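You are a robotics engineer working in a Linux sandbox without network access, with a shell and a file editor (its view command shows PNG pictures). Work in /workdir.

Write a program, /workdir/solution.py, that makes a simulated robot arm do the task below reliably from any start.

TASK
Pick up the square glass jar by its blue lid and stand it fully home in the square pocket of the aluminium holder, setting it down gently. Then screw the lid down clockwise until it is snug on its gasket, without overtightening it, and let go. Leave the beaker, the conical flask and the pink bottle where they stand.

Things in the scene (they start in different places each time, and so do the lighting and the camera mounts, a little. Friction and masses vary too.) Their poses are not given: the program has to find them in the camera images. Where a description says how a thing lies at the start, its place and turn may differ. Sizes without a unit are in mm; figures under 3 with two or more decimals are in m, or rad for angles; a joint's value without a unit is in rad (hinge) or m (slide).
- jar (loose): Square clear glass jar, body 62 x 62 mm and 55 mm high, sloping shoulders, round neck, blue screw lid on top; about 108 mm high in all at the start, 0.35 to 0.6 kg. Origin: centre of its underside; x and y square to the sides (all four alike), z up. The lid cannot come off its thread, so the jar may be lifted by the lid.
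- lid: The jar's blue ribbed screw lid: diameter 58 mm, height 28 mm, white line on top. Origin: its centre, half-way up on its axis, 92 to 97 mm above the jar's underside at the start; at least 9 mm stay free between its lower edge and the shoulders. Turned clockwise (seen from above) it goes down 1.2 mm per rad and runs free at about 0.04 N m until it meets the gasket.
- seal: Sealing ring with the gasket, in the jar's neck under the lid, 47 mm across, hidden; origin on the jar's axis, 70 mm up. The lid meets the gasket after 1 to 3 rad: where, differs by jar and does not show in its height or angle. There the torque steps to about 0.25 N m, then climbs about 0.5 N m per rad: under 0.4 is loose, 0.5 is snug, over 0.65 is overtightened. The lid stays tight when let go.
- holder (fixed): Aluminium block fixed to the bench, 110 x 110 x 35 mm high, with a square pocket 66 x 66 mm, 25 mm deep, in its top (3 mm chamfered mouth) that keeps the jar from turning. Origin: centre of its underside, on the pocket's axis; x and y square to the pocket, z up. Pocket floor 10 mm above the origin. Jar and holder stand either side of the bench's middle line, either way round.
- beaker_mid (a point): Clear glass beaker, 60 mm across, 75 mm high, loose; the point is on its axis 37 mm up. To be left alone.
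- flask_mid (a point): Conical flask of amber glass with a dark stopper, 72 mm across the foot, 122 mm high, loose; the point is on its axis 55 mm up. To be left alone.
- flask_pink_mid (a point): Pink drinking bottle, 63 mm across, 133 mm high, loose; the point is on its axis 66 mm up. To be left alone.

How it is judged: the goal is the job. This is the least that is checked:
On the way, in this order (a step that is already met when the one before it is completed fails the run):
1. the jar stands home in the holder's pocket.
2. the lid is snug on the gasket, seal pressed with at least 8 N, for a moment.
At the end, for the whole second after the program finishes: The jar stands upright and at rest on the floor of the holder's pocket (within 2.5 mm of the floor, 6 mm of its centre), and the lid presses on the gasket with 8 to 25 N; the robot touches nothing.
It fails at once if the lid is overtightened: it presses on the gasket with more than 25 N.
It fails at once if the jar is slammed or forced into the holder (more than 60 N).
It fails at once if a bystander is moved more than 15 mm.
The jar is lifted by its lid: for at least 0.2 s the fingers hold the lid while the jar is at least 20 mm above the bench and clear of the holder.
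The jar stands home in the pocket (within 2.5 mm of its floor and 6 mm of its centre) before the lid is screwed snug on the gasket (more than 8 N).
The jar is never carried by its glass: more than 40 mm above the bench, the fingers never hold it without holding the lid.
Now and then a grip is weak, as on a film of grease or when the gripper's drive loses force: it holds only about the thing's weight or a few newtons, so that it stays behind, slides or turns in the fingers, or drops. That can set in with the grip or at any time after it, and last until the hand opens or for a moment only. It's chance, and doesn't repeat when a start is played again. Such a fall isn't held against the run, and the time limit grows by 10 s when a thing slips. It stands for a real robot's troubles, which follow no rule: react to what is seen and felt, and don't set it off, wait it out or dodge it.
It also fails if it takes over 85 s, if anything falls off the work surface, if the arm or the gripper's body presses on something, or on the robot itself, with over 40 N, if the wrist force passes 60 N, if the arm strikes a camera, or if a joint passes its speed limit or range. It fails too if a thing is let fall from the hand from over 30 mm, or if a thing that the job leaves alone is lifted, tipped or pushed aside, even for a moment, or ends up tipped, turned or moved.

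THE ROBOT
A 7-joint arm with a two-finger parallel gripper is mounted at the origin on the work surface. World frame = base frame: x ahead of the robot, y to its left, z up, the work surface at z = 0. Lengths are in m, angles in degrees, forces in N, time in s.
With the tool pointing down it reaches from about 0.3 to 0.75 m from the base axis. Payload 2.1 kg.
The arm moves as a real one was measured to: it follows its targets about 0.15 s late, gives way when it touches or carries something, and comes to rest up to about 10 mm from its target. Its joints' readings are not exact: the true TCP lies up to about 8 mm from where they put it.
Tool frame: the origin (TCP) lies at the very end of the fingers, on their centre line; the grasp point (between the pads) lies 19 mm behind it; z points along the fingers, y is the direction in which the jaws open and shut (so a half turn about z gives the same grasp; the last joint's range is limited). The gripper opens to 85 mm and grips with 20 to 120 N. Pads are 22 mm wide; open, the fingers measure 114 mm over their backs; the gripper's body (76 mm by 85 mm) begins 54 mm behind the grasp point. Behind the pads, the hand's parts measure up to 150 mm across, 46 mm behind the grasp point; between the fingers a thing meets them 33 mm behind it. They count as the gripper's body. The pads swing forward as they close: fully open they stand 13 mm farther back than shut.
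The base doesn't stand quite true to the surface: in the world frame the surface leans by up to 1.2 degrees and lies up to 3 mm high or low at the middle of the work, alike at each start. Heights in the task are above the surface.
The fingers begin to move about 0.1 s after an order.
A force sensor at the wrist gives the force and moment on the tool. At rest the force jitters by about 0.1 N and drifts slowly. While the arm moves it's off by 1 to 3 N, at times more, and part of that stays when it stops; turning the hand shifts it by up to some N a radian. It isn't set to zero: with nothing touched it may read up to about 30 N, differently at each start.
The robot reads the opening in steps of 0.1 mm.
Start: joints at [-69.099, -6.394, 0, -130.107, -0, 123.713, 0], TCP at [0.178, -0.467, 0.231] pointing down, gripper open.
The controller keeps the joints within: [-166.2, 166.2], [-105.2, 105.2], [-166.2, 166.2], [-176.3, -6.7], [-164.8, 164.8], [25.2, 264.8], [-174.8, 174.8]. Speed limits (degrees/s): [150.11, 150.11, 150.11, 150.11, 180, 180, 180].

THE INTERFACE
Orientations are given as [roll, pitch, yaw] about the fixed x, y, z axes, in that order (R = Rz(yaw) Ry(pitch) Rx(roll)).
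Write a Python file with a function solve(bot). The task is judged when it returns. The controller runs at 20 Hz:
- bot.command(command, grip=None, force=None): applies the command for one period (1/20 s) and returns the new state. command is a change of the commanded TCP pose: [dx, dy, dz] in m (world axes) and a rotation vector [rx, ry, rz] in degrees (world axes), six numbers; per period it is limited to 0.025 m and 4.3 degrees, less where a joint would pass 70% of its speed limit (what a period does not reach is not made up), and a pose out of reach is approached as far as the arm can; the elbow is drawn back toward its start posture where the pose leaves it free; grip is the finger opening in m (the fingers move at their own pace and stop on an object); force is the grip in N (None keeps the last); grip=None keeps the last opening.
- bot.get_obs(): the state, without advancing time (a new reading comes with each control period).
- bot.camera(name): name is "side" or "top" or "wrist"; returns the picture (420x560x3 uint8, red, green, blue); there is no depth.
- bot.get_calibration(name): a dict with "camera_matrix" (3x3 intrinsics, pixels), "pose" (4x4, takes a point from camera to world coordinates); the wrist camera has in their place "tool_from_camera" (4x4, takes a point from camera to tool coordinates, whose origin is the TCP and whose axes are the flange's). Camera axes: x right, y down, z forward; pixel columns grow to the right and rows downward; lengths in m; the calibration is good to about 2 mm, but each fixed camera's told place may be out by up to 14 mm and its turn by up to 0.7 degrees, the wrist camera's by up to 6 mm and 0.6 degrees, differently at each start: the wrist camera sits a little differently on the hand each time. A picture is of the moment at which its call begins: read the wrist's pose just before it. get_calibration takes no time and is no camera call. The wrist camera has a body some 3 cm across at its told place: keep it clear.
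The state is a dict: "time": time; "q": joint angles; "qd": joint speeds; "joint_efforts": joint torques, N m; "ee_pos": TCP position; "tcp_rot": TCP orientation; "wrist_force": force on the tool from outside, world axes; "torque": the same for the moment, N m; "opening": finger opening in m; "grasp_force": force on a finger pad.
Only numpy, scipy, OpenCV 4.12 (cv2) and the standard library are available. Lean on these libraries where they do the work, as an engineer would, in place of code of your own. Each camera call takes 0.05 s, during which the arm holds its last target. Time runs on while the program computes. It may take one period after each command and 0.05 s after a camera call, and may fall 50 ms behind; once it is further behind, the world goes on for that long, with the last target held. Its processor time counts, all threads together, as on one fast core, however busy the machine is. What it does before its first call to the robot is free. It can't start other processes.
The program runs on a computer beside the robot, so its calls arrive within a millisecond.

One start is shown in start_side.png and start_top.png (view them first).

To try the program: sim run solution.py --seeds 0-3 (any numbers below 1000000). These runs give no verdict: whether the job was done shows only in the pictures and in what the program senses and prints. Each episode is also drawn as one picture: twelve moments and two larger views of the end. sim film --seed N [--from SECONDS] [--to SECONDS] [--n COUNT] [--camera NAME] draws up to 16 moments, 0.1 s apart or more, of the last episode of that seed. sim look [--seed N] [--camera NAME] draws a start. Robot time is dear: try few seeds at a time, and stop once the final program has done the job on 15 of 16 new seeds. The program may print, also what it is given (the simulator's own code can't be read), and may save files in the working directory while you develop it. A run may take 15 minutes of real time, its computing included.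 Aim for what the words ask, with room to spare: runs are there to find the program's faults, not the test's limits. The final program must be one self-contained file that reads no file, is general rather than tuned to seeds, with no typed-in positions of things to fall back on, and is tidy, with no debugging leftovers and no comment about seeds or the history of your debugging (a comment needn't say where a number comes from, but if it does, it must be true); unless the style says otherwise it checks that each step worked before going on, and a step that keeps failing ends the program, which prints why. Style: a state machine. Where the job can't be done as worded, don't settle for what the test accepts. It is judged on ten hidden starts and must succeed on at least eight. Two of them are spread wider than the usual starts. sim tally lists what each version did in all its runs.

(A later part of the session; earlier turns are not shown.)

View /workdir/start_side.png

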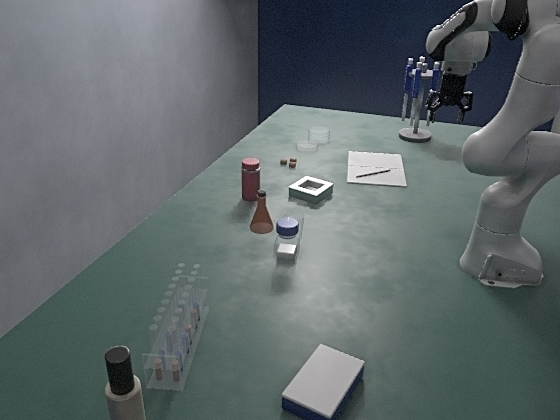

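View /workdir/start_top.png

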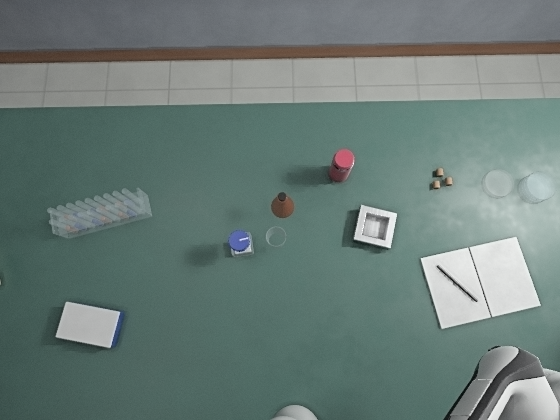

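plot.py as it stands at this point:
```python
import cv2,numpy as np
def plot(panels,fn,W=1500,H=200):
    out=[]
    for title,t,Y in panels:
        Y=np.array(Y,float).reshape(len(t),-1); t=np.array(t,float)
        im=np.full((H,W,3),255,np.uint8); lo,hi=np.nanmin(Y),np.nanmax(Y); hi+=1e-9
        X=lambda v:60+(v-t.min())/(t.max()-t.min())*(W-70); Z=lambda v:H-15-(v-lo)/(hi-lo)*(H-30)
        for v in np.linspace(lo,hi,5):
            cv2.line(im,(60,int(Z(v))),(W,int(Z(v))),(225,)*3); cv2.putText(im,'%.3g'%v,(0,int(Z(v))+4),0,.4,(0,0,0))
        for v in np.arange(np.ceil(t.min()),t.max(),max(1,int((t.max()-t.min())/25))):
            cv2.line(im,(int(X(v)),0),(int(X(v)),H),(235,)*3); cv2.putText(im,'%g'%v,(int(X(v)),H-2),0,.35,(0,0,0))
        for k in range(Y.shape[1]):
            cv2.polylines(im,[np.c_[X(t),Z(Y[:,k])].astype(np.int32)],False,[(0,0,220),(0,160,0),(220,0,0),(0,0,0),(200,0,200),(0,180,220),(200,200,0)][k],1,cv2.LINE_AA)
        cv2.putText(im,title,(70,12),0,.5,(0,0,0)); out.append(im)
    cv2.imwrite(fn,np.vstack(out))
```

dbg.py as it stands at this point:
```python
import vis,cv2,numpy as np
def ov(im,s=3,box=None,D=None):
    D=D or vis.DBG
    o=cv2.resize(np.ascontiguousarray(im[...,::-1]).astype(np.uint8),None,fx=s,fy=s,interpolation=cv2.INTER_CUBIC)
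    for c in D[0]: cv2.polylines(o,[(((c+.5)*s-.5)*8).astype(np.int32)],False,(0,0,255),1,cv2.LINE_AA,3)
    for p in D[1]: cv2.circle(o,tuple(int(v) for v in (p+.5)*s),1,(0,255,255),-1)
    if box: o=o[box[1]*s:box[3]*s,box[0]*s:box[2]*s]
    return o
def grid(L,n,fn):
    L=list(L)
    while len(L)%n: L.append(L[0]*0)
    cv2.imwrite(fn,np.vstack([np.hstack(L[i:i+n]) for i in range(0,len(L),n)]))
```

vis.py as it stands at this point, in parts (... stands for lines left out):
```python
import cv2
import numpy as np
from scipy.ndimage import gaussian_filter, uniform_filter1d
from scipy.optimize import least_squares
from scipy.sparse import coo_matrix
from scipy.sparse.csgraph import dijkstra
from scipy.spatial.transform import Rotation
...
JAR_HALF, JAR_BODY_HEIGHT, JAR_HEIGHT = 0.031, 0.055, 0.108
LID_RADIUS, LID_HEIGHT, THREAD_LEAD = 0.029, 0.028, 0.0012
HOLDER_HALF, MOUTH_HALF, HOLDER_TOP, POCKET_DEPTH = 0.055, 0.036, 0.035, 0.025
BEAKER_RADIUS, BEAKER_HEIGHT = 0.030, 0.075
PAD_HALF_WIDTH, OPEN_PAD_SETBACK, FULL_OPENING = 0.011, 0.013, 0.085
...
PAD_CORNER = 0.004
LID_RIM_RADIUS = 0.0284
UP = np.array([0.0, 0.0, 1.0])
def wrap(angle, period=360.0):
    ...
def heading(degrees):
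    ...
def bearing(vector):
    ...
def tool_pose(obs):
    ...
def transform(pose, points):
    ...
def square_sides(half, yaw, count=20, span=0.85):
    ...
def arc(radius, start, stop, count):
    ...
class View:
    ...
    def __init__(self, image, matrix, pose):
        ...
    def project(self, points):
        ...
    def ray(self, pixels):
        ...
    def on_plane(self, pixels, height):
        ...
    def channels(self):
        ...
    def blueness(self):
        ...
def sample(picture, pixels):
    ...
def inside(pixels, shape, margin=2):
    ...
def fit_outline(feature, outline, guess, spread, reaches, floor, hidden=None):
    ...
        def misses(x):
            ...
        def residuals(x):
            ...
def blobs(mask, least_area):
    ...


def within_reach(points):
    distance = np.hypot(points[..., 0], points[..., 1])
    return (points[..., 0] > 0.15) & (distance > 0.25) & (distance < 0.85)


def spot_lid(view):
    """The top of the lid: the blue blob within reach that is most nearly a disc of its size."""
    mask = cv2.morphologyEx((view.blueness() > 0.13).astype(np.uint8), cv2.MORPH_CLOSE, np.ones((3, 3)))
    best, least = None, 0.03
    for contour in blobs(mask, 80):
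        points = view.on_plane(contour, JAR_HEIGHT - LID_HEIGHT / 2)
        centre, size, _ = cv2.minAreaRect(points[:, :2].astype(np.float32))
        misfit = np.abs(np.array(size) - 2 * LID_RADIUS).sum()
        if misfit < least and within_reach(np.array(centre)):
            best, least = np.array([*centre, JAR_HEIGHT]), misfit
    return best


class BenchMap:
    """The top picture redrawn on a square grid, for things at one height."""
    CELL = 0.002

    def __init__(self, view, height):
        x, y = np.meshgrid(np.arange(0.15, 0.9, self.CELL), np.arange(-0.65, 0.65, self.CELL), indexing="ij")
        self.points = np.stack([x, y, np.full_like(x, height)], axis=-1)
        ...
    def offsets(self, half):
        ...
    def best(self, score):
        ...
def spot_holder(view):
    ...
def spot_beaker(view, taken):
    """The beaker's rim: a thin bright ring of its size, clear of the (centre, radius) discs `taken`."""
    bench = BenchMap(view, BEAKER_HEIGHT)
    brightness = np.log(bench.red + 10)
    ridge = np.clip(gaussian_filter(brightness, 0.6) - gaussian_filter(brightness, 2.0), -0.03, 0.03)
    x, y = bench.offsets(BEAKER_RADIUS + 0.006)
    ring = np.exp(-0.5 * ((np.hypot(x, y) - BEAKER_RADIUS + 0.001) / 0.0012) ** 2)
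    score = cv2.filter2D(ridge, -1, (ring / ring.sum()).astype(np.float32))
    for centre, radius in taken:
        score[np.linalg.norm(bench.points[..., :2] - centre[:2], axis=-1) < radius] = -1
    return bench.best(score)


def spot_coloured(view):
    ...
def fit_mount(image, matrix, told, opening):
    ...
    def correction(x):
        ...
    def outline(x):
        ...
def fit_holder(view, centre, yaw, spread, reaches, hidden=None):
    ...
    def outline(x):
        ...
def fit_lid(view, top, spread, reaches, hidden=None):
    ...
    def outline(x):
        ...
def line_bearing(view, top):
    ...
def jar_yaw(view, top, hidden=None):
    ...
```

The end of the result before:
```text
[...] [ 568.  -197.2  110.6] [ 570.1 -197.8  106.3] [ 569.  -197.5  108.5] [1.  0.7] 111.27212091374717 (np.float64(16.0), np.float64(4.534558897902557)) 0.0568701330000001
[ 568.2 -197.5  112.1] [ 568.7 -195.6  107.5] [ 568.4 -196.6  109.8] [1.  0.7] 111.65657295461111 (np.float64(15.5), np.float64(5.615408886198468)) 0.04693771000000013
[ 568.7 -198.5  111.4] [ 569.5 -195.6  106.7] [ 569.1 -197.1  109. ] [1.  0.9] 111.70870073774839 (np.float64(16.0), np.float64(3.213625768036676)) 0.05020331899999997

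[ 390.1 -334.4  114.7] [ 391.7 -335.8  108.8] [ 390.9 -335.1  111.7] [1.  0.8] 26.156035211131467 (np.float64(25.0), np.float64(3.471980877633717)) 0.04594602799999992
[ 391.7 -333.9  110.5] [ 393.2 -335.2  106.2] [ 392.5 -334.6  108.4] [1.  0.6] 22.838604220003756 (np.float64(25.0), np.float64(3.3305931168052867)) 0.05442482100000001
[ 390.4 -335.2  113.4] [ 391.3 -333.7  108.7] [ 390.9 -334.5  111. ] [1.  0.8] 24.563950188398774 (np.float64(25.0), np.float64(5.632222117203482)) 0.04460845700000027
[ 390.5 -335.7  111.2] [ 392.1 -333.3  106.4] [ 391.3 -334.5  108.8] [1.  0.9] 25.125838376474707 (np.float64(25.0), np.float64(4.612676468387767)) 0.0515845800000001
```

```bash
cd /workdir; python3 - <<'E'
s=open('vis.py').read()
a=s.index('def spot_lid'); b=s.index('class BenchMap')
s=s[:a]+'''def spot_lid(view, height):
    """The lid's top, expected near `height`: the blue blob most nearly a disc of its size, or None.

    Also returns how much larger than a lid at that height the blob looks.
    """
    mask = cv2.morphologyEx((view.blueness() > 0.13).astype(np.uint8), cv2.MORPH_CLOSE, np.ones((3, 3)))
    best, least = None, 0.8
    for contour in blobs(mask, 80):
        points = view.on_plane(contour, height - LID_HEIGHT / 2)[:, :2].astype(np.float32)
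        centre, size, _ = cv2.minAreaRect(points)
        scale = min(size) / (2 * LID_RADIUS)
        misfit = abs(np.log(scale)) + np.log(max(size) / min(size))
        if misfit < least and within_reach(np.array(centre)):
            best, least = (np.array([*centre, height]), scale), misfit
    return best


'''+s[b:]
s=s.replace("return bench.best(score)\n","centre, contrast = bench.best(score)\n    return centre if contrast > 0.012 else None\n")
s+='''

def finger_mask(view, tool, opening):
    """The pixels that the two fingers may cover."""
    mask = np.zeros(view.rgb.shape[:2], np.uint8)
    for side in (1, -1):
        box = np.array([(x, side * (opening / 2 + y), z)
                        for x in (-0.013, 0.013) for y in (-0.001, 0.025) for z in (0.0, -0.06)])
        cv2.fillConvexPoly(mask, cv2.convexHull(view.project(transform(tool, box)).astype(np.int32)), 1)
    return mask
'''
open('vis.py','w').write(s)
E
cat > ctl.py <<'E'


# ---------------------------------------------------------------- the way between the bystanders

def plan_route(start, goal, obstacles):
    """A smooth level route that keeps the carried jar away from the (centre, radius) discs `obstacles`.

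    Returns its points and the narrowest gap along it between the jar and a disc.
    """
    cell = 0.01
    points = np.stack(np.meshgrid(np.arange(0.15, 0.85, cell), np.arange(-0.65, 0.65, cell), indexing="ij"), axis=-1)

    def gap(places):
        gaps = [np.linalg.norm(places - centre[:2], axis=-1) - radius for centre, radius in obstacles]
        return np.min(gaps + [np.ones(places.shape[:-1])], axis=0) - JAR_HALF * np.sqrt(2)

    reach = np.linalg.norm(points, axis=-1)
    strain = np.maximum(np.maximum(0.33 - reach, reach - 0.72), 0)
    cost = (1 + (np.maximum(0.06 - gap(points), 0) / 0.012) ** 2 + (strain / 0.008) ** 2).ravel()
    index = np.arange(cost.size).reshape(reach.shape)
    links = [(index[:-1], index[1:], 1), (index[:, :-1], index[:, 1:], 1),
             (index[:-1, :-1], index[1:, 1:], np.sqrt(2)), (index[:-1, 1:], index[1:, :-1], np.sqrt(2))]
    tails, heads = (np.concatenate([link[k].ravel() for link in links]) for k in (0, 1))
    lengths = np.concatenate([np.full(link[0].size, link[2]) for link in links])
    graph = coo_matrix((lengths * (cost[tails] + cost[heads]), (tails, heads)), shape=(cost.size,) * 2)
    points = points.reshape(-1, 2)
    node, last = (np.linalg.norm(points - end[:2], axis=1).argmin() for end in (start, goal))
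    onward = dijkstra(graph, directed=False, indices=last, return_predecessors=True)[1]
    route = [start[:2]]
    while node != last:
        node = onward[node]
        route.append(points[node])
    route = np.pad(route + [goal[:2]], ((8, 8), (0, 0)), mode="reflect", reflect_type="odd")
    route = gaussian_filter(route, (2, 0))[8:-8]
    return route, gap(route).min()


# ---------------------------------------------------------------- the arm

class Arm:
    """Steers the downward-pointing tool by position and yaw, trimming out sag and joint friction."""
    PERIOD = 0.05
    LAG = 3  # periods by which the arm follows its targets

    def __init__(self, bot):
        self.bot = bot
        self.obs = bot.get_obs()
        self.position = np.array(self.obs["ee_pos"], float)
        self.yaw = float(self.obs["tcp_rot"][2])
        self.sent = (self.position.copy(), Rotation.from_matrix(self.pose[:3, :3]))
        self.past = deque([self.goal()] * self.LAG, self.LAG)
        self.trim = np.zeros(6)
        self.trimmed = np.ones(6)

    @property
    def pose(self):
        return tool_pose(self.obs)

    @property
    def wrench(self):
        return np.concatenate([self.obs["wrist_force"], self.obs["torque"]])

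    def goal(self):
        return self.position.copy(), Rotation.from_euler("xyz", [180, 0, self.yaw], degrees=True)

    def error(self, goal):
        """How far the tool is from `goal`: metres and a rotation vector in degrees."""
        turn = goal[1] * Rotation.from_matrix(self.pose[:3, :3]).inv()
        return np.concatenate([goal[0] - self.obs["ee_pos"], turn.as_rotvec(degrees=True)])

    def step(self, **gripper):
        """One control period toward self.position and self.yaw."""
        position, rotation = self.goal()
        if np.linalg.norm(position - self.past[0][0]) < 0.015:
            most = np.repeat([0.004, 1.0], 3)
            self.trim += 0.17 * self.trimmed * np.clip(self.error(self.past[0]), -most, most)
            self.trim = np.clip(self.trim, -5 * most, 5 * most)
        self.past.append((position, rotation))
        shift = position + self.trim[:3] - self.sent[0]
        turn = (Rotation.from_rotvec(self.trim[3:], degrees=True) * rotation * self.sent[1].inv()).as_rotvec(degrees=True)
        shift /= max(1, np.linalg.norm(shift) / 0.024)
        turn /= max(1, np.linalg.norm(turn) / 4.2)
        self.sent = (self.sent[0] + shift, Rotation.from_rotvec(turn, degrees=True) * self.sent[1])
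        self.obs = self.bot.command([*shift, *turn], **gripper)

    def follow(self, path, yaw=None, speed=0.12, stop=None):
        """Move smoothly through the points `path` while turning to `yaw`; False if `stop()` ended it early."""
        path = np.vstack([self.position, path])
        along = np.concatenate([[0], np.cumsum(np.linalg.norm(np.diff(path, axis=0), axis=1))])
        first_yaw, turn = self.yaw, 0 if yaw is None else yaw - self.yaw
        cruise = max(along[-1] / speed, abs(turn) / 70, 0.1)
        ramp = np.hanning(int(np.clip(cruise, 0.3, 0.7) / self.PERIOD) + 2)[1:-1]
        progress = np.cumsum(np.convolve(np.ones(int(np.ceil(cruise / self.PERIOD))), ramp))
        for share in progress / progress[-1]:
            self.position = np.array([np.interp(share * along[-1], along, axis) for axis in path.T])
            self.yaw = first_yaw + share * turn
            self.step()
            if stop is not None and stop():
                return False
        return True

    def swing(self, target, yaw):
        """Travel to `target` on an arc round the base."""
        ends = [(np.hypot(*p[:2]), bearing(p), p[2]) for p in (self.position, target)]
        self.follow([r * heading(a) + z * UP for r, a, z in np.linspace(*ends, 30)[1:]], yaw, speed=0.38)

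    def settle(self, tolerance=0.001, patience=1.5):
        """Wait until the tool is still and at its goal, or as near as it gets in `patience` seconds."""
        for _ in range(int(patience / self.PERIOD)):
            before = self.obs["ee_pos"]
            self.step()
            error = self.error(self.goal())
            still = np.linalg.norm(np.subtract(self.obs["ee_pos"], before)) < tolerance / 3
            if still and np.linalg.norm(error[:3]) < tolerance and np.abs(error[3:]).max() < 400 * tolerance:
                return

    def mean_wrench(self, periods=5):
        readings = []
        for _ in range(periods):
            self.step()
            readings.append(self.wrench)
        return np.mean(readings, axis=0)

    def hold_here(self):
        """Take the present place as the goal, keeping the controller's target where it is."""
        here = np.array(self.obs["ee_pos"], float)
        self.trim[:3] = self.sent[0] - here
        self.position = here
        self.past.extend([self.goal()] * self.LAG)

    def set_fingers(self, opening):
        """Order the fingers to `opening` and wait until they stop."""
        self.step(grip=opening, force=GRIP_FORCE)
        recent = deque(maxlen=4)
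        for count in range(40):
            self.step()
            recent.append(self.obs["opening"])
            if count > 4 and np.ptp(recent) < 0.0003:
                return


# ---------------------------------------------------------------- the job

GRIP_FORCE = 70.0
GRIP_DEPTH = 0.028  # the TCP's depth below the top of the lid
HOVER = 0.19  # the TCP's height for travel and first looks, above every bystander
CARRY_GAP = 0.013  # the carried jar's underside above the holder's top
FREE_TORQUE, GASKET_TORQUE, SNUG_TORQUE, LEAST_TORQUE, MOST_TORQUE = 0.04, 0.18, 0.51, 0.45, 0.65
TIME_LIMIT = 85.0


class GiveUp(Exception):
    pass


def deadband(values, width):
    return np.sign(values) * np.maximum(np.abs(values) - width, 0)


class Job:
    """The state machine. Each state is a method that returns the next state, or None when the job is done."""

    def __init__(self, bot):
        self.bot = bot
        self.arm = Arm(bot)
        wrist = bot.get_calibration("wrist")
        self.matrix = np.array(wrist["camera_matrix"])
        self.mount = np.array(wrist["tool_from_camera"])
        self.failures = Counter()
        self.holder = self.holder_yaw = None  # centre of its top
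        self.lid = self.lid_lean = None  # centre of its top
        self.bystanders = []
        self.beaker_seen = False
        self.lid_in_hand = self.foot_in_hand = self.lid_as_gripped = None  # in tool coordinates
        self.jar_to_hand = None  # the jar's yaw less the hand's
        self.unloaded = None  # the wrist's reading with an empty hand

    def run(self):
        state = self.survey
        while state is not None:
            self.say(state.__name__)
            state = state()

    def say(self, text):
        print(f"{self.arm.obs['time']:5.1f} s  {text}")

    def retry(self, state, reason, tries=4):
        """Go on with `state` after a failure, unless that failure keeps coming back."""
        self.failures[reason] += 1
        if self.failures[reason] >= tries:
            raise GiveUp(f"{reason} ({tries} times)")
        self.say(f"  {reason}")
        return state

    # ---- looking

    def look(self):
        self.arm.obs = self.bot.get_obs()
        return View(self.bot.camera("wrist"), self.matrix, self.arm.pose @ self.mount)

    def fingers(self, view):
        return finger_mask(view, self.arm.pose, self.arm.obs["opening"])

    def find_lid(self):
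        """Measure the free-standing lid with the wrist camera; False if it is not in sight."""
        view = self.look()
        spotted = spot_lid(view, self.lid[2])
        if spotted is None:
            return False
        guess = view.eye + (spotted[0] - view.eye) / spotted[1]
        top, lean, support = fit_lid(view, guess, [0.01, 0.01, 0.02, 1, 1], (24, 10, 4, 3), self.fingers(view))
        self.say(f"  DBG lid {np.round(top*1e3,1)} {np.round(lean,1)} {np.round(support,2)}")
        if support.mean() < 0.35:
            return False
        self.lid, self.lid_lean = top, lean
        return True

    def held_lid(self, view):
        """Where the held lid's top shows, in tool coordinates, or None if it is not between the fingers."""
        tool = self.arm.pose
        top, _, support = fit_lid(view, transform(tool, self.lid_in_hand), [0.001, 0.001, 0.01, 0.1, 0.1],
                                  (20, 8, 3), self.fingers(view))
        self.say(f"  DBG held {np.round(transform(np.linalg.inv(tool), top)*1e3,1)} {np.round(support,2)}")
        return transform(np.linalg.inv(tool), top) if support[1] > 0.25 else None

    def lost(self):
        return self.arm.obs["opening"] < 2 * LID_RADIUS - 0.006

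    def slid(self, view):
        seen = None if self.lost() else self.held_lid(view)
        return seen is None or np.linalg.norm(seen - self.lid_as_gripped) > 0.004

    def in_pocket(self):
        """Whether the lid, as last measured, is where it is when the jar stands on the pocket's floor."""
        offset = self.lid - self.holder - (JAR_HEIGHT - POCKET_DEPTH) * UP
        return np.linalg.norm(offset[:2]) < 0.008 and abs(offset[2]) < 0.009

    # ---- moving

    def grip_yaw(self, place):
        """A hand yaw that leaves the last joint room to turn clockwise and keeps the fingers off bystanders."""
        def crowding(yaw):
            backs = [place + side * 0.06 * heading(yaw + 90) for side in (1, -1)]
            gaps = [np.linalg.norm((back - centre)[:2]) - radius for back in backs for centre, radius in self.bystanders]
            return max(0.05 - min(gaps, default=1), 0)

        turns = [100, 115, 85, 130, 70, 55, 40, 25, 10, -5, -20, -35]
        return min((bearing(place) + turn for turn in turns), key=lambda yaw: round(crowding(yaw) / 0.005))

    def rise(self, height, yaw=None):
        self.arm.follow([[*self.arm.position[:2], height]], yaw, speed=0.15)

    def let_go(self):
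        self.arm.trimmed[:] = 0
        self.arm.set_fingers(FULL_OPENING)
        self.arm.hold_here()
        self.arm.trimmed[:] = 1

    def straddle_lid(self):
        """Bring the open fingers down either side of the lid; False if they meet something."""
        arm = self.arm
        arm.follow([self.lid + 0.015 * UP])
        arm.settle(0.0015)
        if not self.find_lid():
            return False
        free = arm.wrench[2]
        path = [[*self.lid[:2], self.lid[2] + 0.005], self.lid - GRIP_DEPTH * UP]
        if not arm.follow(path, speed=0.05, stop=lambda: arm.wrench[2] - free > 10):
            arm.hold_here()
            return False
        arm.settle(0.0006)
        self.unloaded = arm.mean_wrench(4)
        return True

    def close_on_lid(self):
        """Grip the straddled lid and note where it and the jar's foot are in the hand; False if it is not held."""
        arm = self.arm
        arm.trimmed[:] = 0
        arm.set_fingers(0.0)
        arm.hold_here()
        arm.trimmed[:] = 1
        to_tool = np.linalg.inv(arm.pose)
        # The pads centre the jar and square it up along the direction in which they close.
        self.lid_in_hand = transform(to_tool, self.lid) * [1, 0, 1]
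        self.foot_in_hand = transform(to_tool, self.lid - JAR_HEIGHT * UP) * [1, 0, 1]
        self.say(f"  DBG grip {arm.obs['opening']:.4f} {arm.obs['grasp_force']:.1f} {np.round(self.lid_in_hand*1e3,1)} {np.round(arm.wrench-self.unloaded,2)}")
        if abs(arm.obs["opening"] - 2 * LID_RADIUS) > 0.005:
            return False
        self.lid_as_gripped = self.held_lid(self.look())
        return self.lid_as_gripped is not None

    def foot(self):
        return transform(self.arm.pose, self.foot_in_hand)

    def lower(self, depth, speed):
        """Lower the jar, yielding sideways, until it bears on something; False if it is lost or meets nothing."""
        arm = self.arm
        hanging = arm.mean_wrench(4)[:3]
        lowest = arm.position[2] - depth
        pressed = 0
        while arm.position[2] > lowest and not self.lost():
            force = arm.wrench[:3] - hanging
            pressed = pressed + 1 if force[2] > 8 else 0
            if pressed >= 5 or force[2] > 18:
                arm.hold_here()
                return True
            arm.trimmed[2] = force[2] < 3
            arm.position[:2] += np.clip(deadband(force[:2], 2.0) * 0.00012, -0.0005, 0.0005)
            arm.position[2] -= speed() * arm.PERIOD * np.clip(1.2 - force[2] / 8, 0, 1)
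            arm.step()
        return False

    # ---- states

    def survey(self):
        """Find everything roughly in the top picture."""
        calibration = self.bot.get_calibration("top")
        image = np.mean([self.bot.camera("top") for _ in range(2)], axis=0)
        view = View(image, calibration["camera_matrix"], calibration["pose"])
        lid, holder = spot_lid(view, JAR_HEIGHT), spot_holder(view)
        if lid is None or holder is None:
            return self.retry(self.survey, "the top camera does not show both the lid and the holder")
        self.lid, (self.holder, self.holder_yaw) = lid[0], holder
        self.bystanders = [(centre, 0.04) for centre in spot_coloured(view)]
        beaker = spot_beaker(view, [(self.lid, 0.055), (self.holder, 0.075)] + self.bystanders)
        self.beaker_seen = beaker is not None
        if self.beaker_seen:
            self.bystanders.append((beaker, BEAKER_RADIUS))
        self.say(f"  DBG {np.round(self.lid,3)} {np.round(self.holder,3)} {[np.round(c[:2],3).tolist() for c,_ in self.bystanders]}")
        return self.calibrate

    def calibrate(self):
        """Go to the holder, and on the way find the wrist camera's true place from the fingers."""
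        arm = self.arm
        yaw = bearing(self.holder) + 90
        images = [self.bot.camera("wrist")]
        arm.swing(np.array([*self.holder[:2], HOVER]) + 0.025 * heading(yaw), yaw)
        images.append(self.bot.camera("wrist"))
        arm.settle(0.002)
        images.append(self.bot.camera("wrist"))
        mount, support = fit_mount(np.mean(images, axis=0), self.matrix, self.mount, arm.obs["opening"])
        self.say(f"  DBG mount {np.round((mount-self.mount)[:3,3]*1e3,1)} {np.round(support,2)}")
        if support.mean() < 0.6:
            return self.retry(self.calibrate, "the fingers do not show clearly in the wrist picture")
        self.mount = mount
        return self.measure_holder

    def measure_holder(self):
        """Measure the holder from close by, and correct the top camera's findings by the difference."""
        view = self.look()
        centre, yaw, support = fit_holder(view, self.holder, self.holder_yaw, [0.02, 0.02, 0.01, 5],
                                          (50, 20, 6, 3), self.fingers(view))
        self.say(f"  DBG holder {np.round(centre*1e3,1)} {yaw:.1f} {np.round(support,2)}")
        if np.sort(support)[1] < 0.5 or abs(centre[2] - HOLDER_TOP) > 0.025:
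            self.arm.follow([self.arm.position + 0.02 * UP], self.arm.yaw - 30)
            self.arm.settle(0.002)
            return self.retry(self.measure_holder, "the holder's edges do not show clearly")
        shift = (centre - self.holder) * [1, 1, 0]
        self.holder, self.holder_yaw = centre, yaw
        self.lid = self.lid + shift
        self.bystanders = [(place + shift, radius) for place, radius in self.bystanders]
        return self.find_jar

    def find_jar(self):
        """Look for the lid from above the place where it was last known."""
        arm = self.arm
        height = HOVER + 0.03 * self.failures["the lid is not to be seen upright"]
        if arm.position[2] < height - 0.005:
            self.rise(height)
        yaw = self.grip_yaw(self.lid)
        arm.swing(np.array([*self.lid[:2], height]), yaw)
        arm.settle(0.004)
        if not self.find_lid():
            return self.retry(self.find_jar, "the lid is not to be seen upright")
        return self.grip_to_screw if self.in_pocket() else self.pick

    def pick(self):
        """Grip the lid, lift the jar to carrying height and see that it came along."""
        arm = self.arm
        if not (self.straddle_lid() and self.close_on_lid()):
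            self.let_go()
            return self.retry(self.find_jar, "the fingers did not get hold of the lid")
        lift = max(self.holder[2] + CARRY_GAP - self.foot()[2], 0.015)
        arm.follow([arm.position + lift * UP], speed=0.07, stop=self.lost)
        if self.slid(self.look()):
            return self.retry(self.put_down, "the jar slipped", tries=5)
        return self.carry

    def carry(self):
        """Carry the jar low, round the bystanders, to a spot beside the holder, and measure its yaw there."""
        arm = self.arm
        route, gap = plan_route(arm.position, self.holder, self.bystanders)
        beside = np.linalg.norm(route - self.holder[:2], axis=1) > 0.12
        if not beside.any():
            route = (self.holder - 0.12 * heading(bearing(self.holder)))[None, :2]
        else:
            route = route[:np.nonzero(beside)[0][-1] + 1]
        height = arm.position[2]
        self.say(f"  DBG gap {gap:.3f}")
        if gap < 0.003 or not self.beaker_seen:
            self.rise(height + 0.11)
        yaw = bearing(route[-1]) + 90
        arm.follow(np.c_[route, np.full(len(route), arm.position[2])], yaw, speed=0.18, stop=self.lost)
        if arm.position[2] > height + 0.01 and not self.lost():
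            self.rise(height)
        return self.measure_jar

    def measure_jar(self):
        """Measure how the square body is turned in the hand."""
        arm = self.arm
        if not self.lost():
            arm.settle(0.004)
        view = self.look()
        if self.slid(view):
            return self.retry(self.put_down, "the jar slipped", tries=5)
        yaw, clarity = jar_yaw(view, transform(arm.pose, self.lid_in_hand), self.fingers(view))
        self.say(f"  DBG jar yaw {yaw} {clarity:.1f}")
        if clarity < 1.5:
            arm.follow([arm.position], arm.yaw - 35)
            return self.retry(self.measure_jar, "the jar's sides do not show clearly")
        self.jar_to_hand = yaw - bearing(arm.pose[:3, 0])
        return self.align

    def align(self):
        """Hold the jar square above the pocket, measuring the holder again past the jar."""
        arm = self.arm
        for attempt in range(3):
            middle = bearing(self.holder) + 90
            yaw = middle + wrap(self.holder_yaw - self.jar_to_hand - middle, 90) if attempt == 0 else \
                arm.yaw + wrap(self.holder_yaw - self.jar_to_hand - arm.yaw, 90)
            hand = Rotation.from_euler("xyz", [180, 0, yaw], degrees=True)
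            arm.follow([self.holder + CARRY_GAP * UP - hand.apply(self.foot_in_hand)], yaw, speed=0.15, stop=self.lost)
            if not self.lost():
                arm.settle(0.0007)
            view = self.look()
            if self.slid(view):
                return self.retry(self.put_down, "the jar slipped", tries=5)
            hidden = self.fingers(view) | jar_mask(view, transform(arm.pose, self.lid_in_hand))
            centre, yaw, support = fit_holder(view, self.holder, self.holder_yaw, [0.003, 0.003, 0.002, 1], (10, 4, 3), hidden)
            self.say(f"  DBG holder {np.round(centre*1e3,1)} {yaw:.1f} {np.round(support,2)} foot {np.round(self.foot()*1e3,1)}")
            if np.sort(support)[1] > 0.2:
                self.holder, self.holder_yaw = centre, yaw
            if np.linalg.norm((self.foot() - self.holder)[:2]) < 0.0012:
                break
        return self.insert

    def insert(self):
        """Lower the jar into the pocket until it stands on the floor, and let it settle there."""
        arm = self.arm

        def depth():
            return self.holder[2] - self.foot()[2]

        def speed():
            return 0.012 if depth() > POCKET_DEPTH - 0.008 else 0.018

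        landed = self.lower(CARRY_GAP + POCKET_DEPTH + 0.012, speed)
        self.say(f"  DBG depth {depth()*1e3:.1f} {np.round((self.foot()-self.holder)*1e3,1)} {np.round(arm.wrench-self.unloaded,2)}")
        if landed and depth() < POCKET_DEPTH - 0.009 and not self.slid(self.look()):
            arm.trimmed[:] = 1
            arm.follow([arm.position + (depth() + CARRY_GAP) * UP], speed=0.05, stop=self.lost)
            return self.retry(self.carry, "the jar caught on the pocket's mouth")
        self.lid = transform(arm.pose, self.lid_in_hand)
        self.let_go()
        return self.check_home

    def put_down(self):
        """After a slip: stand the jar on whatever is under it, so that it can be picked up afresh."""
        arm = self.arm
        if not self.lost():
            self.lower(self.foot()[2] - self.holder[2] + HOLDER_TOP + 0.02, lambda: 0.025)
        self.lid = np.array([*arm.obs["ee_pos"][:2], self.holder[2] - HOLDER_TOP + JAR_HEIGHT])
        self.let_go()
        return self.find_jar

    def check_home(self):
        """Step back from the released jar and see that it stands on the pocket's floor."""
        arm = self.arm
        self.rise(self.lid[2] + 0.015, bearing(self.holder) + 100)
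        arm.settle(0.003)
        if self.find_lid() and self.in_pocket():
            return self.grip_to_screw
        return self.retry(self.find_jar, "the jar is not home in the pocket")

    def grip_to_screw(self):
        if not self.straddle_lid():
            return self.retry(self.find_jar, "the fingers did not get hold of the lid")
        return self.screw

    def screw(self):
        """Turn the lid clockwise, following its thread, until the torque says it is snug."""
        arm = self.arm
        if not self.close_on_lid():
            self.let_go()
            return self.retry(self.find_jar, "the fingers did not get hold of the lid")

        def line():
            angle = line_bearing(self.look(), transform(arm.pose, self.lid_in_hand))
            return None if angle is None else angle - bearing(arm.pose[:3, 0])

        first_line = line()
        zero = self.unloaded.copy()
        recent = deque([zero[5]] * 3, 3)
        speed, on_gasket, slipped = 0.0, False, False
        arm.trimmed[[2, 5]] = 0
        for count in itertools.count(1):
            torque = np.mean(recent) - zero[5]
            on_gasket = on_gasket or torque > GASKET_TORQUE
            if torque > SNUG_TORQUE or arm.obs["q"][6] > 160 or slipped:
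                break
            if not on_gasket and count > 8:
                # The sensor's zero drifts as the hand turns; the free-running torque shows by how much.
                zero[5] += np.clip(0.1 * (torque - FREE_TORQUE), -0.004, 0.004)
            speed = min(speed + 5, 14 if on_gasket else 40)
            force = arm.wrench[:3] - zero[:3]
            arm.yaw -= speed * arm.PERIOD
            arm.position[:2] += np.clip(deadband(force[:2], 5.0) * 0.00005, -0.0003, 0.0003)
            arm.position[2] += np.clip((force[2] - 4) * 0.00004, -0.0003, 0.0005) - THREAD_LEAD * np.radians(speed * arm.PERIOD)
            arm.step()
            recent.append(arm.wrench[5])
            if count % 10 == 0:
                now = line()
                self.say(f"  DBG line {None if None in (now, first_line) else round(wrap(now-first_line),1)} tq {torque:.3f} zero {zero[5]-self.unloaded[5]:.3f} {np.round(force,1)}")
                slipped = self.lost() or (None not in (now, first_line) and abs(wrap(now - first_line)) > 10)
        loaded = max(np.mean(recent), arm.mean_wrench(5)[5])
        self.let_go()
        self.unloaded = arm.mean_wrench(6)
        torque = loaded - self.unloaded[5]
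        self.say(f"  the lid took {torque:.2f} N m")
        if torque > LEAST_TORQUE:
            return self.withdraw
        if slipped or arm.obs["q"][6] > 130:
            return self.retry(self.check_home, "the lid needs a fresh grip", tries=5)
        return self.retry(self.screw, "the lid is not snug yet")

    def withdraw(self):
        """Take the hand away and see that the jar has stayed home."""
        self.rise(self.lid[2] + 0.05)
        self.arm.settle(0.003)
        if not (self.find_lid() and self.in_pocket()):
            raise GiveUp("the lid is snug, but the jar is not seen to be home in the pocket")
        return None


def solve(bot):
    try:
        Job(bot).run()
        print("Done: the jar is home and its lid is snug.")
    except GiveUp as reason:
        print(f"Stopped: {reason}")
E
cat >> vis.py <<'E'


def jar_mask(view, top):
    """The pixels that the jar under the lid at `top` may cover."""
    mask = np.zeros(view.rgb.shape[:2], np.uint8)
    levels = ((LID_RADIUS + 0.002, 0), (0.046, JAR_HEIGHT - JAR_BODY_HEIGHT), (0.046, JAR_HEIGHT))
    points = np.concatenate([top + arc(radius, 0, 350, 36) - drop * UP for radius, drop in levels])
    return cv2.fillConvexPoly(mask, cv2.convexHull(view.project(points).astype(np.int32)), 1)
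E
sed -i '1i import itertools\nfrom collections import Counter, deque\n' vis.py
cat > wrap.py <<'E'


_solve = solve
class _Log:
    def __init__(s, b): s.b=b; s.log=[]; s.pics=[]
    def command(s, c, **k):
        o=s.b.command(c, **k); s.log.append((c,k,o)); return o
    def get_obs(s): return s.b.get_obs()
    def get_calibration(s,n): return s.b.get_calibration(n)
    def camera(s,n):
        o=s.b.get_obs(); im=s.b.camera(n); s.pics.append((n,o,im)); return im
def solve(bot):
    import pickle,time
    L=_Log(bot); C={n:bot.get_calibration(n) for n in ('top','wrist')}
    try: _solve(L)
    finally:
        fn='/workdir/d/r_%d.pkl'%int(time.time()*100); print(fn); pickle.dump((C,L.log,L.pics),open(fn,'wb'))
E
cat vis.py ctl.py wrap.py > dev.py; sim run dev.py --seeds 0
```

```text
seed 0: ran (45.54 s, 0.19 s of it while the program computed)
  peaks (forces smoothed over 0.04 s; joint_speed as a share of its limit): {'wrist_N': 14.19, 'joint_speed': 0.39}
  printed:
      0.0 s  survey
      0.0 s    DBG [ 0.573 -0.194  0.108] [0.472 0.316 0.035] [[0.598, 0.014], [0.817, -0.08], [0.51, 0.008]]
      0.0 s  calibrate
      4.3 s    DBG mount [-3.1  2.4  1.9] [1. 1. 1. 1. 1. 1.]
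      4.3 s  measure_holder
      4.3 s    DBG holder [468.  313.7  42.9] 17.5 [1.   1.   0.95 1.  ]
      4.3 s  find_jar
      6.5 s    DBG lid [ 568.7 -197.3  111.2] [0.1 0.2] [1.   0.78]
      6.5 s  pick
      9.1 s    DBG lid [ 568.3 -196.   109.5] [-0.2  0.2] [0.97 0.72]
     12.8 s    DBG grip 0.0561 75.4 [  0.1  -0.  -27.1] [ 0.74 -0.19 -0.86 -0.05 -0.09  0.  ]
     12.8 s    DBG held [  0.9  -0.3 -26.6] [0.22 0.5 ]
     14.3 s    DBG held [  1.   -0.4 -26.3] [0.25 0.47]
     14.3 s  carry
     14.3 s    DBG gap 0.061
     17.8 s  measure_jar
     18.3 s    DBG held [  1.4  -0.3 -25.8] [0.25 0.64]
     18.3 s    DBG jar yaw 48.0 6.6
     18.3 s  align
     21.3 s    DBG held [  1.   -0.2 -26.1] [0.22 0.53]
     21.3 s    DBG holder [467.5 313.8  40.6] 17.6 [0.  0.  0.9 1. ] foot [469.5 313.8  56.7]
     22.8 s    DBG held [  1.1  -0.3 -26. ] [0.25 0.53]
     22.8 s    DBG holder [467.6 313.7  41.4] 17.6 [0.05 0.   0.95 1.  ] foot [467.6 313.4  56.3]
     22.8 s  insert
     26.1 s    DBG depth 24.5 [  0.5  -0.2 -24.5] [-2.92 -2.85  5.35 -0.64  0.85  0.04]
     26.6 s  check_home
     29.1 s    DBG lid [467.9 313.8 125.6] [-0.6  0.1] [0.97 0.83]
     29.1 s  grip_to_screw
     30.9 s    DBG lid [467.9 313.8 125.7] [-0.5  0.1] [0.97 0.86]
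     34.2 s  screw
     34.7 s    DBG grip 0.0563 75.2 [  0.2   0.  -28.9] [ 0.47  0.42  0.56  0.07 -0.15 -0.  ]
     34.7 s    DBG held [  1.1   0.  -28.3] [0.17 0.44]
     35.3 s    DBG line 0.2 tq 0.040 zero -0.001 [-0.2  0.4  0.3]
     35.8 s    DBG line -0.4 tq 0.039 zero -0.002 [-0.6  0.8  1.2]
     36.4 s    DBG line -1.3 tq 0.030 zero -0.011 [-1.2  0.6  0.9]
     36.9 s    DBG line -1.7 tq 0.038 zero -0.020 [-2.5  1.2  1.8]
     37.5 s    DBG line -1.3 tq 0.041 zero -0.021 [-3.2  1.5  1.2]
     38.0 s    DBG line -2.2 tq 0.053 zero -0.016 [-3.3  2.9  0.9]
     38.6 s    DBG line -2.4 tq 0.052 zero -0.008 [-4.1  3.3  2.4]
     39.1 s    DBG line -2.6 tq 0.058 zero 0.005 [-4.8  4.3  3.1]
     39.7 s    DBG line -1.8 tq 0.205 zero 0.027 [-8.5  1.8 11.2]
     40.2 s    DBG line -1.1 tq 0.393 zero 0.027 [-8.3  1.3  9.8]
     40.8 s    DBG line -0.9 tq 0.458 zero 0.027 [-6.4  1.7  8.1]
     41.3 s    DBG line -0.6 tq 0.508 zero 0.027 [-2.1  2.4  5.2]
     42.4 s    the lid took 0.50 N m
     42.4 s  withdraw
     44.2 s    DBG lid [472.1 303.7 109. ] [0.1 0. ] [0.72 0.33]
    Stopped: the lid is snug, but the jar is not seen to be home in the pocket
    /workdir/d/r_179921495901.pkl
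seed 0 drawn, picture: /workdir/pics/film_5_0.png
1 run
```

View /workdir/pics/film_5_0.png

```bash
cd /workdir; cat > show.py <<'E'
import sys,glob,pickle,numpy as np,cv2
from plot import plot
from dbg import grid
from scipy.spatial.transform import Rotation as Rot
f=sys.argv[1] if sys.argv[1]!='l' else sorted(glob.glob('d/r_*'))[-1]
t0,t1=float(sys.argv[2]),float(sys.argv[3])
C,log,pics=pickle.load(open(f,'rb'))
log=[l for l in log if t0<=l[2]['time']<=t1]
t=[l[2]['time'] for l in log]; g=lambda n:np.array([l[2][n] for l in log])
p=g('ee_pos')*1e3; e=g('tcp_rot'); F=g('wrist_force'); T=g('torque')
cum=np.cumsum([l[0] for l in log],0)
plot([('xy',t,p[:,:2]-p[-1,:2]),('z, cmd',t,np.c_[p[:,2],cum[:,2]*1e3+p[0,2]]),('tilt',t,np.c_[(e[:,0]%360)-180,e[:,1]]),('q7',t,g('q')[:,6]),('F',t,F-F[0]),('Txy',t,T[:,:2]-T[0,:2]),('Tz',t,T[:,2]-T[0,2]),('open, gf',t,np.c_[g('opening')*1e3,g('grasp_force')])],'p.png',H=180)
P=[q for q in pics if q[0]=='wrist' and t0<=q[1]['time']<=t1]
if len(P)>12: P=[P[i] for i in np.linspace(0,len(P)-1,12).astype(int)]
grid([cv2.putText(np.ascontiguousarray(q[2][...,::-1]),'%.1f'%q[1]['time'],(5,25),0,.8,(0,0,255),2) for q in P],3,'m.png')
E
python3 show.py l 17 46
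```

View /workdir/p.png

View /workdir/m.png

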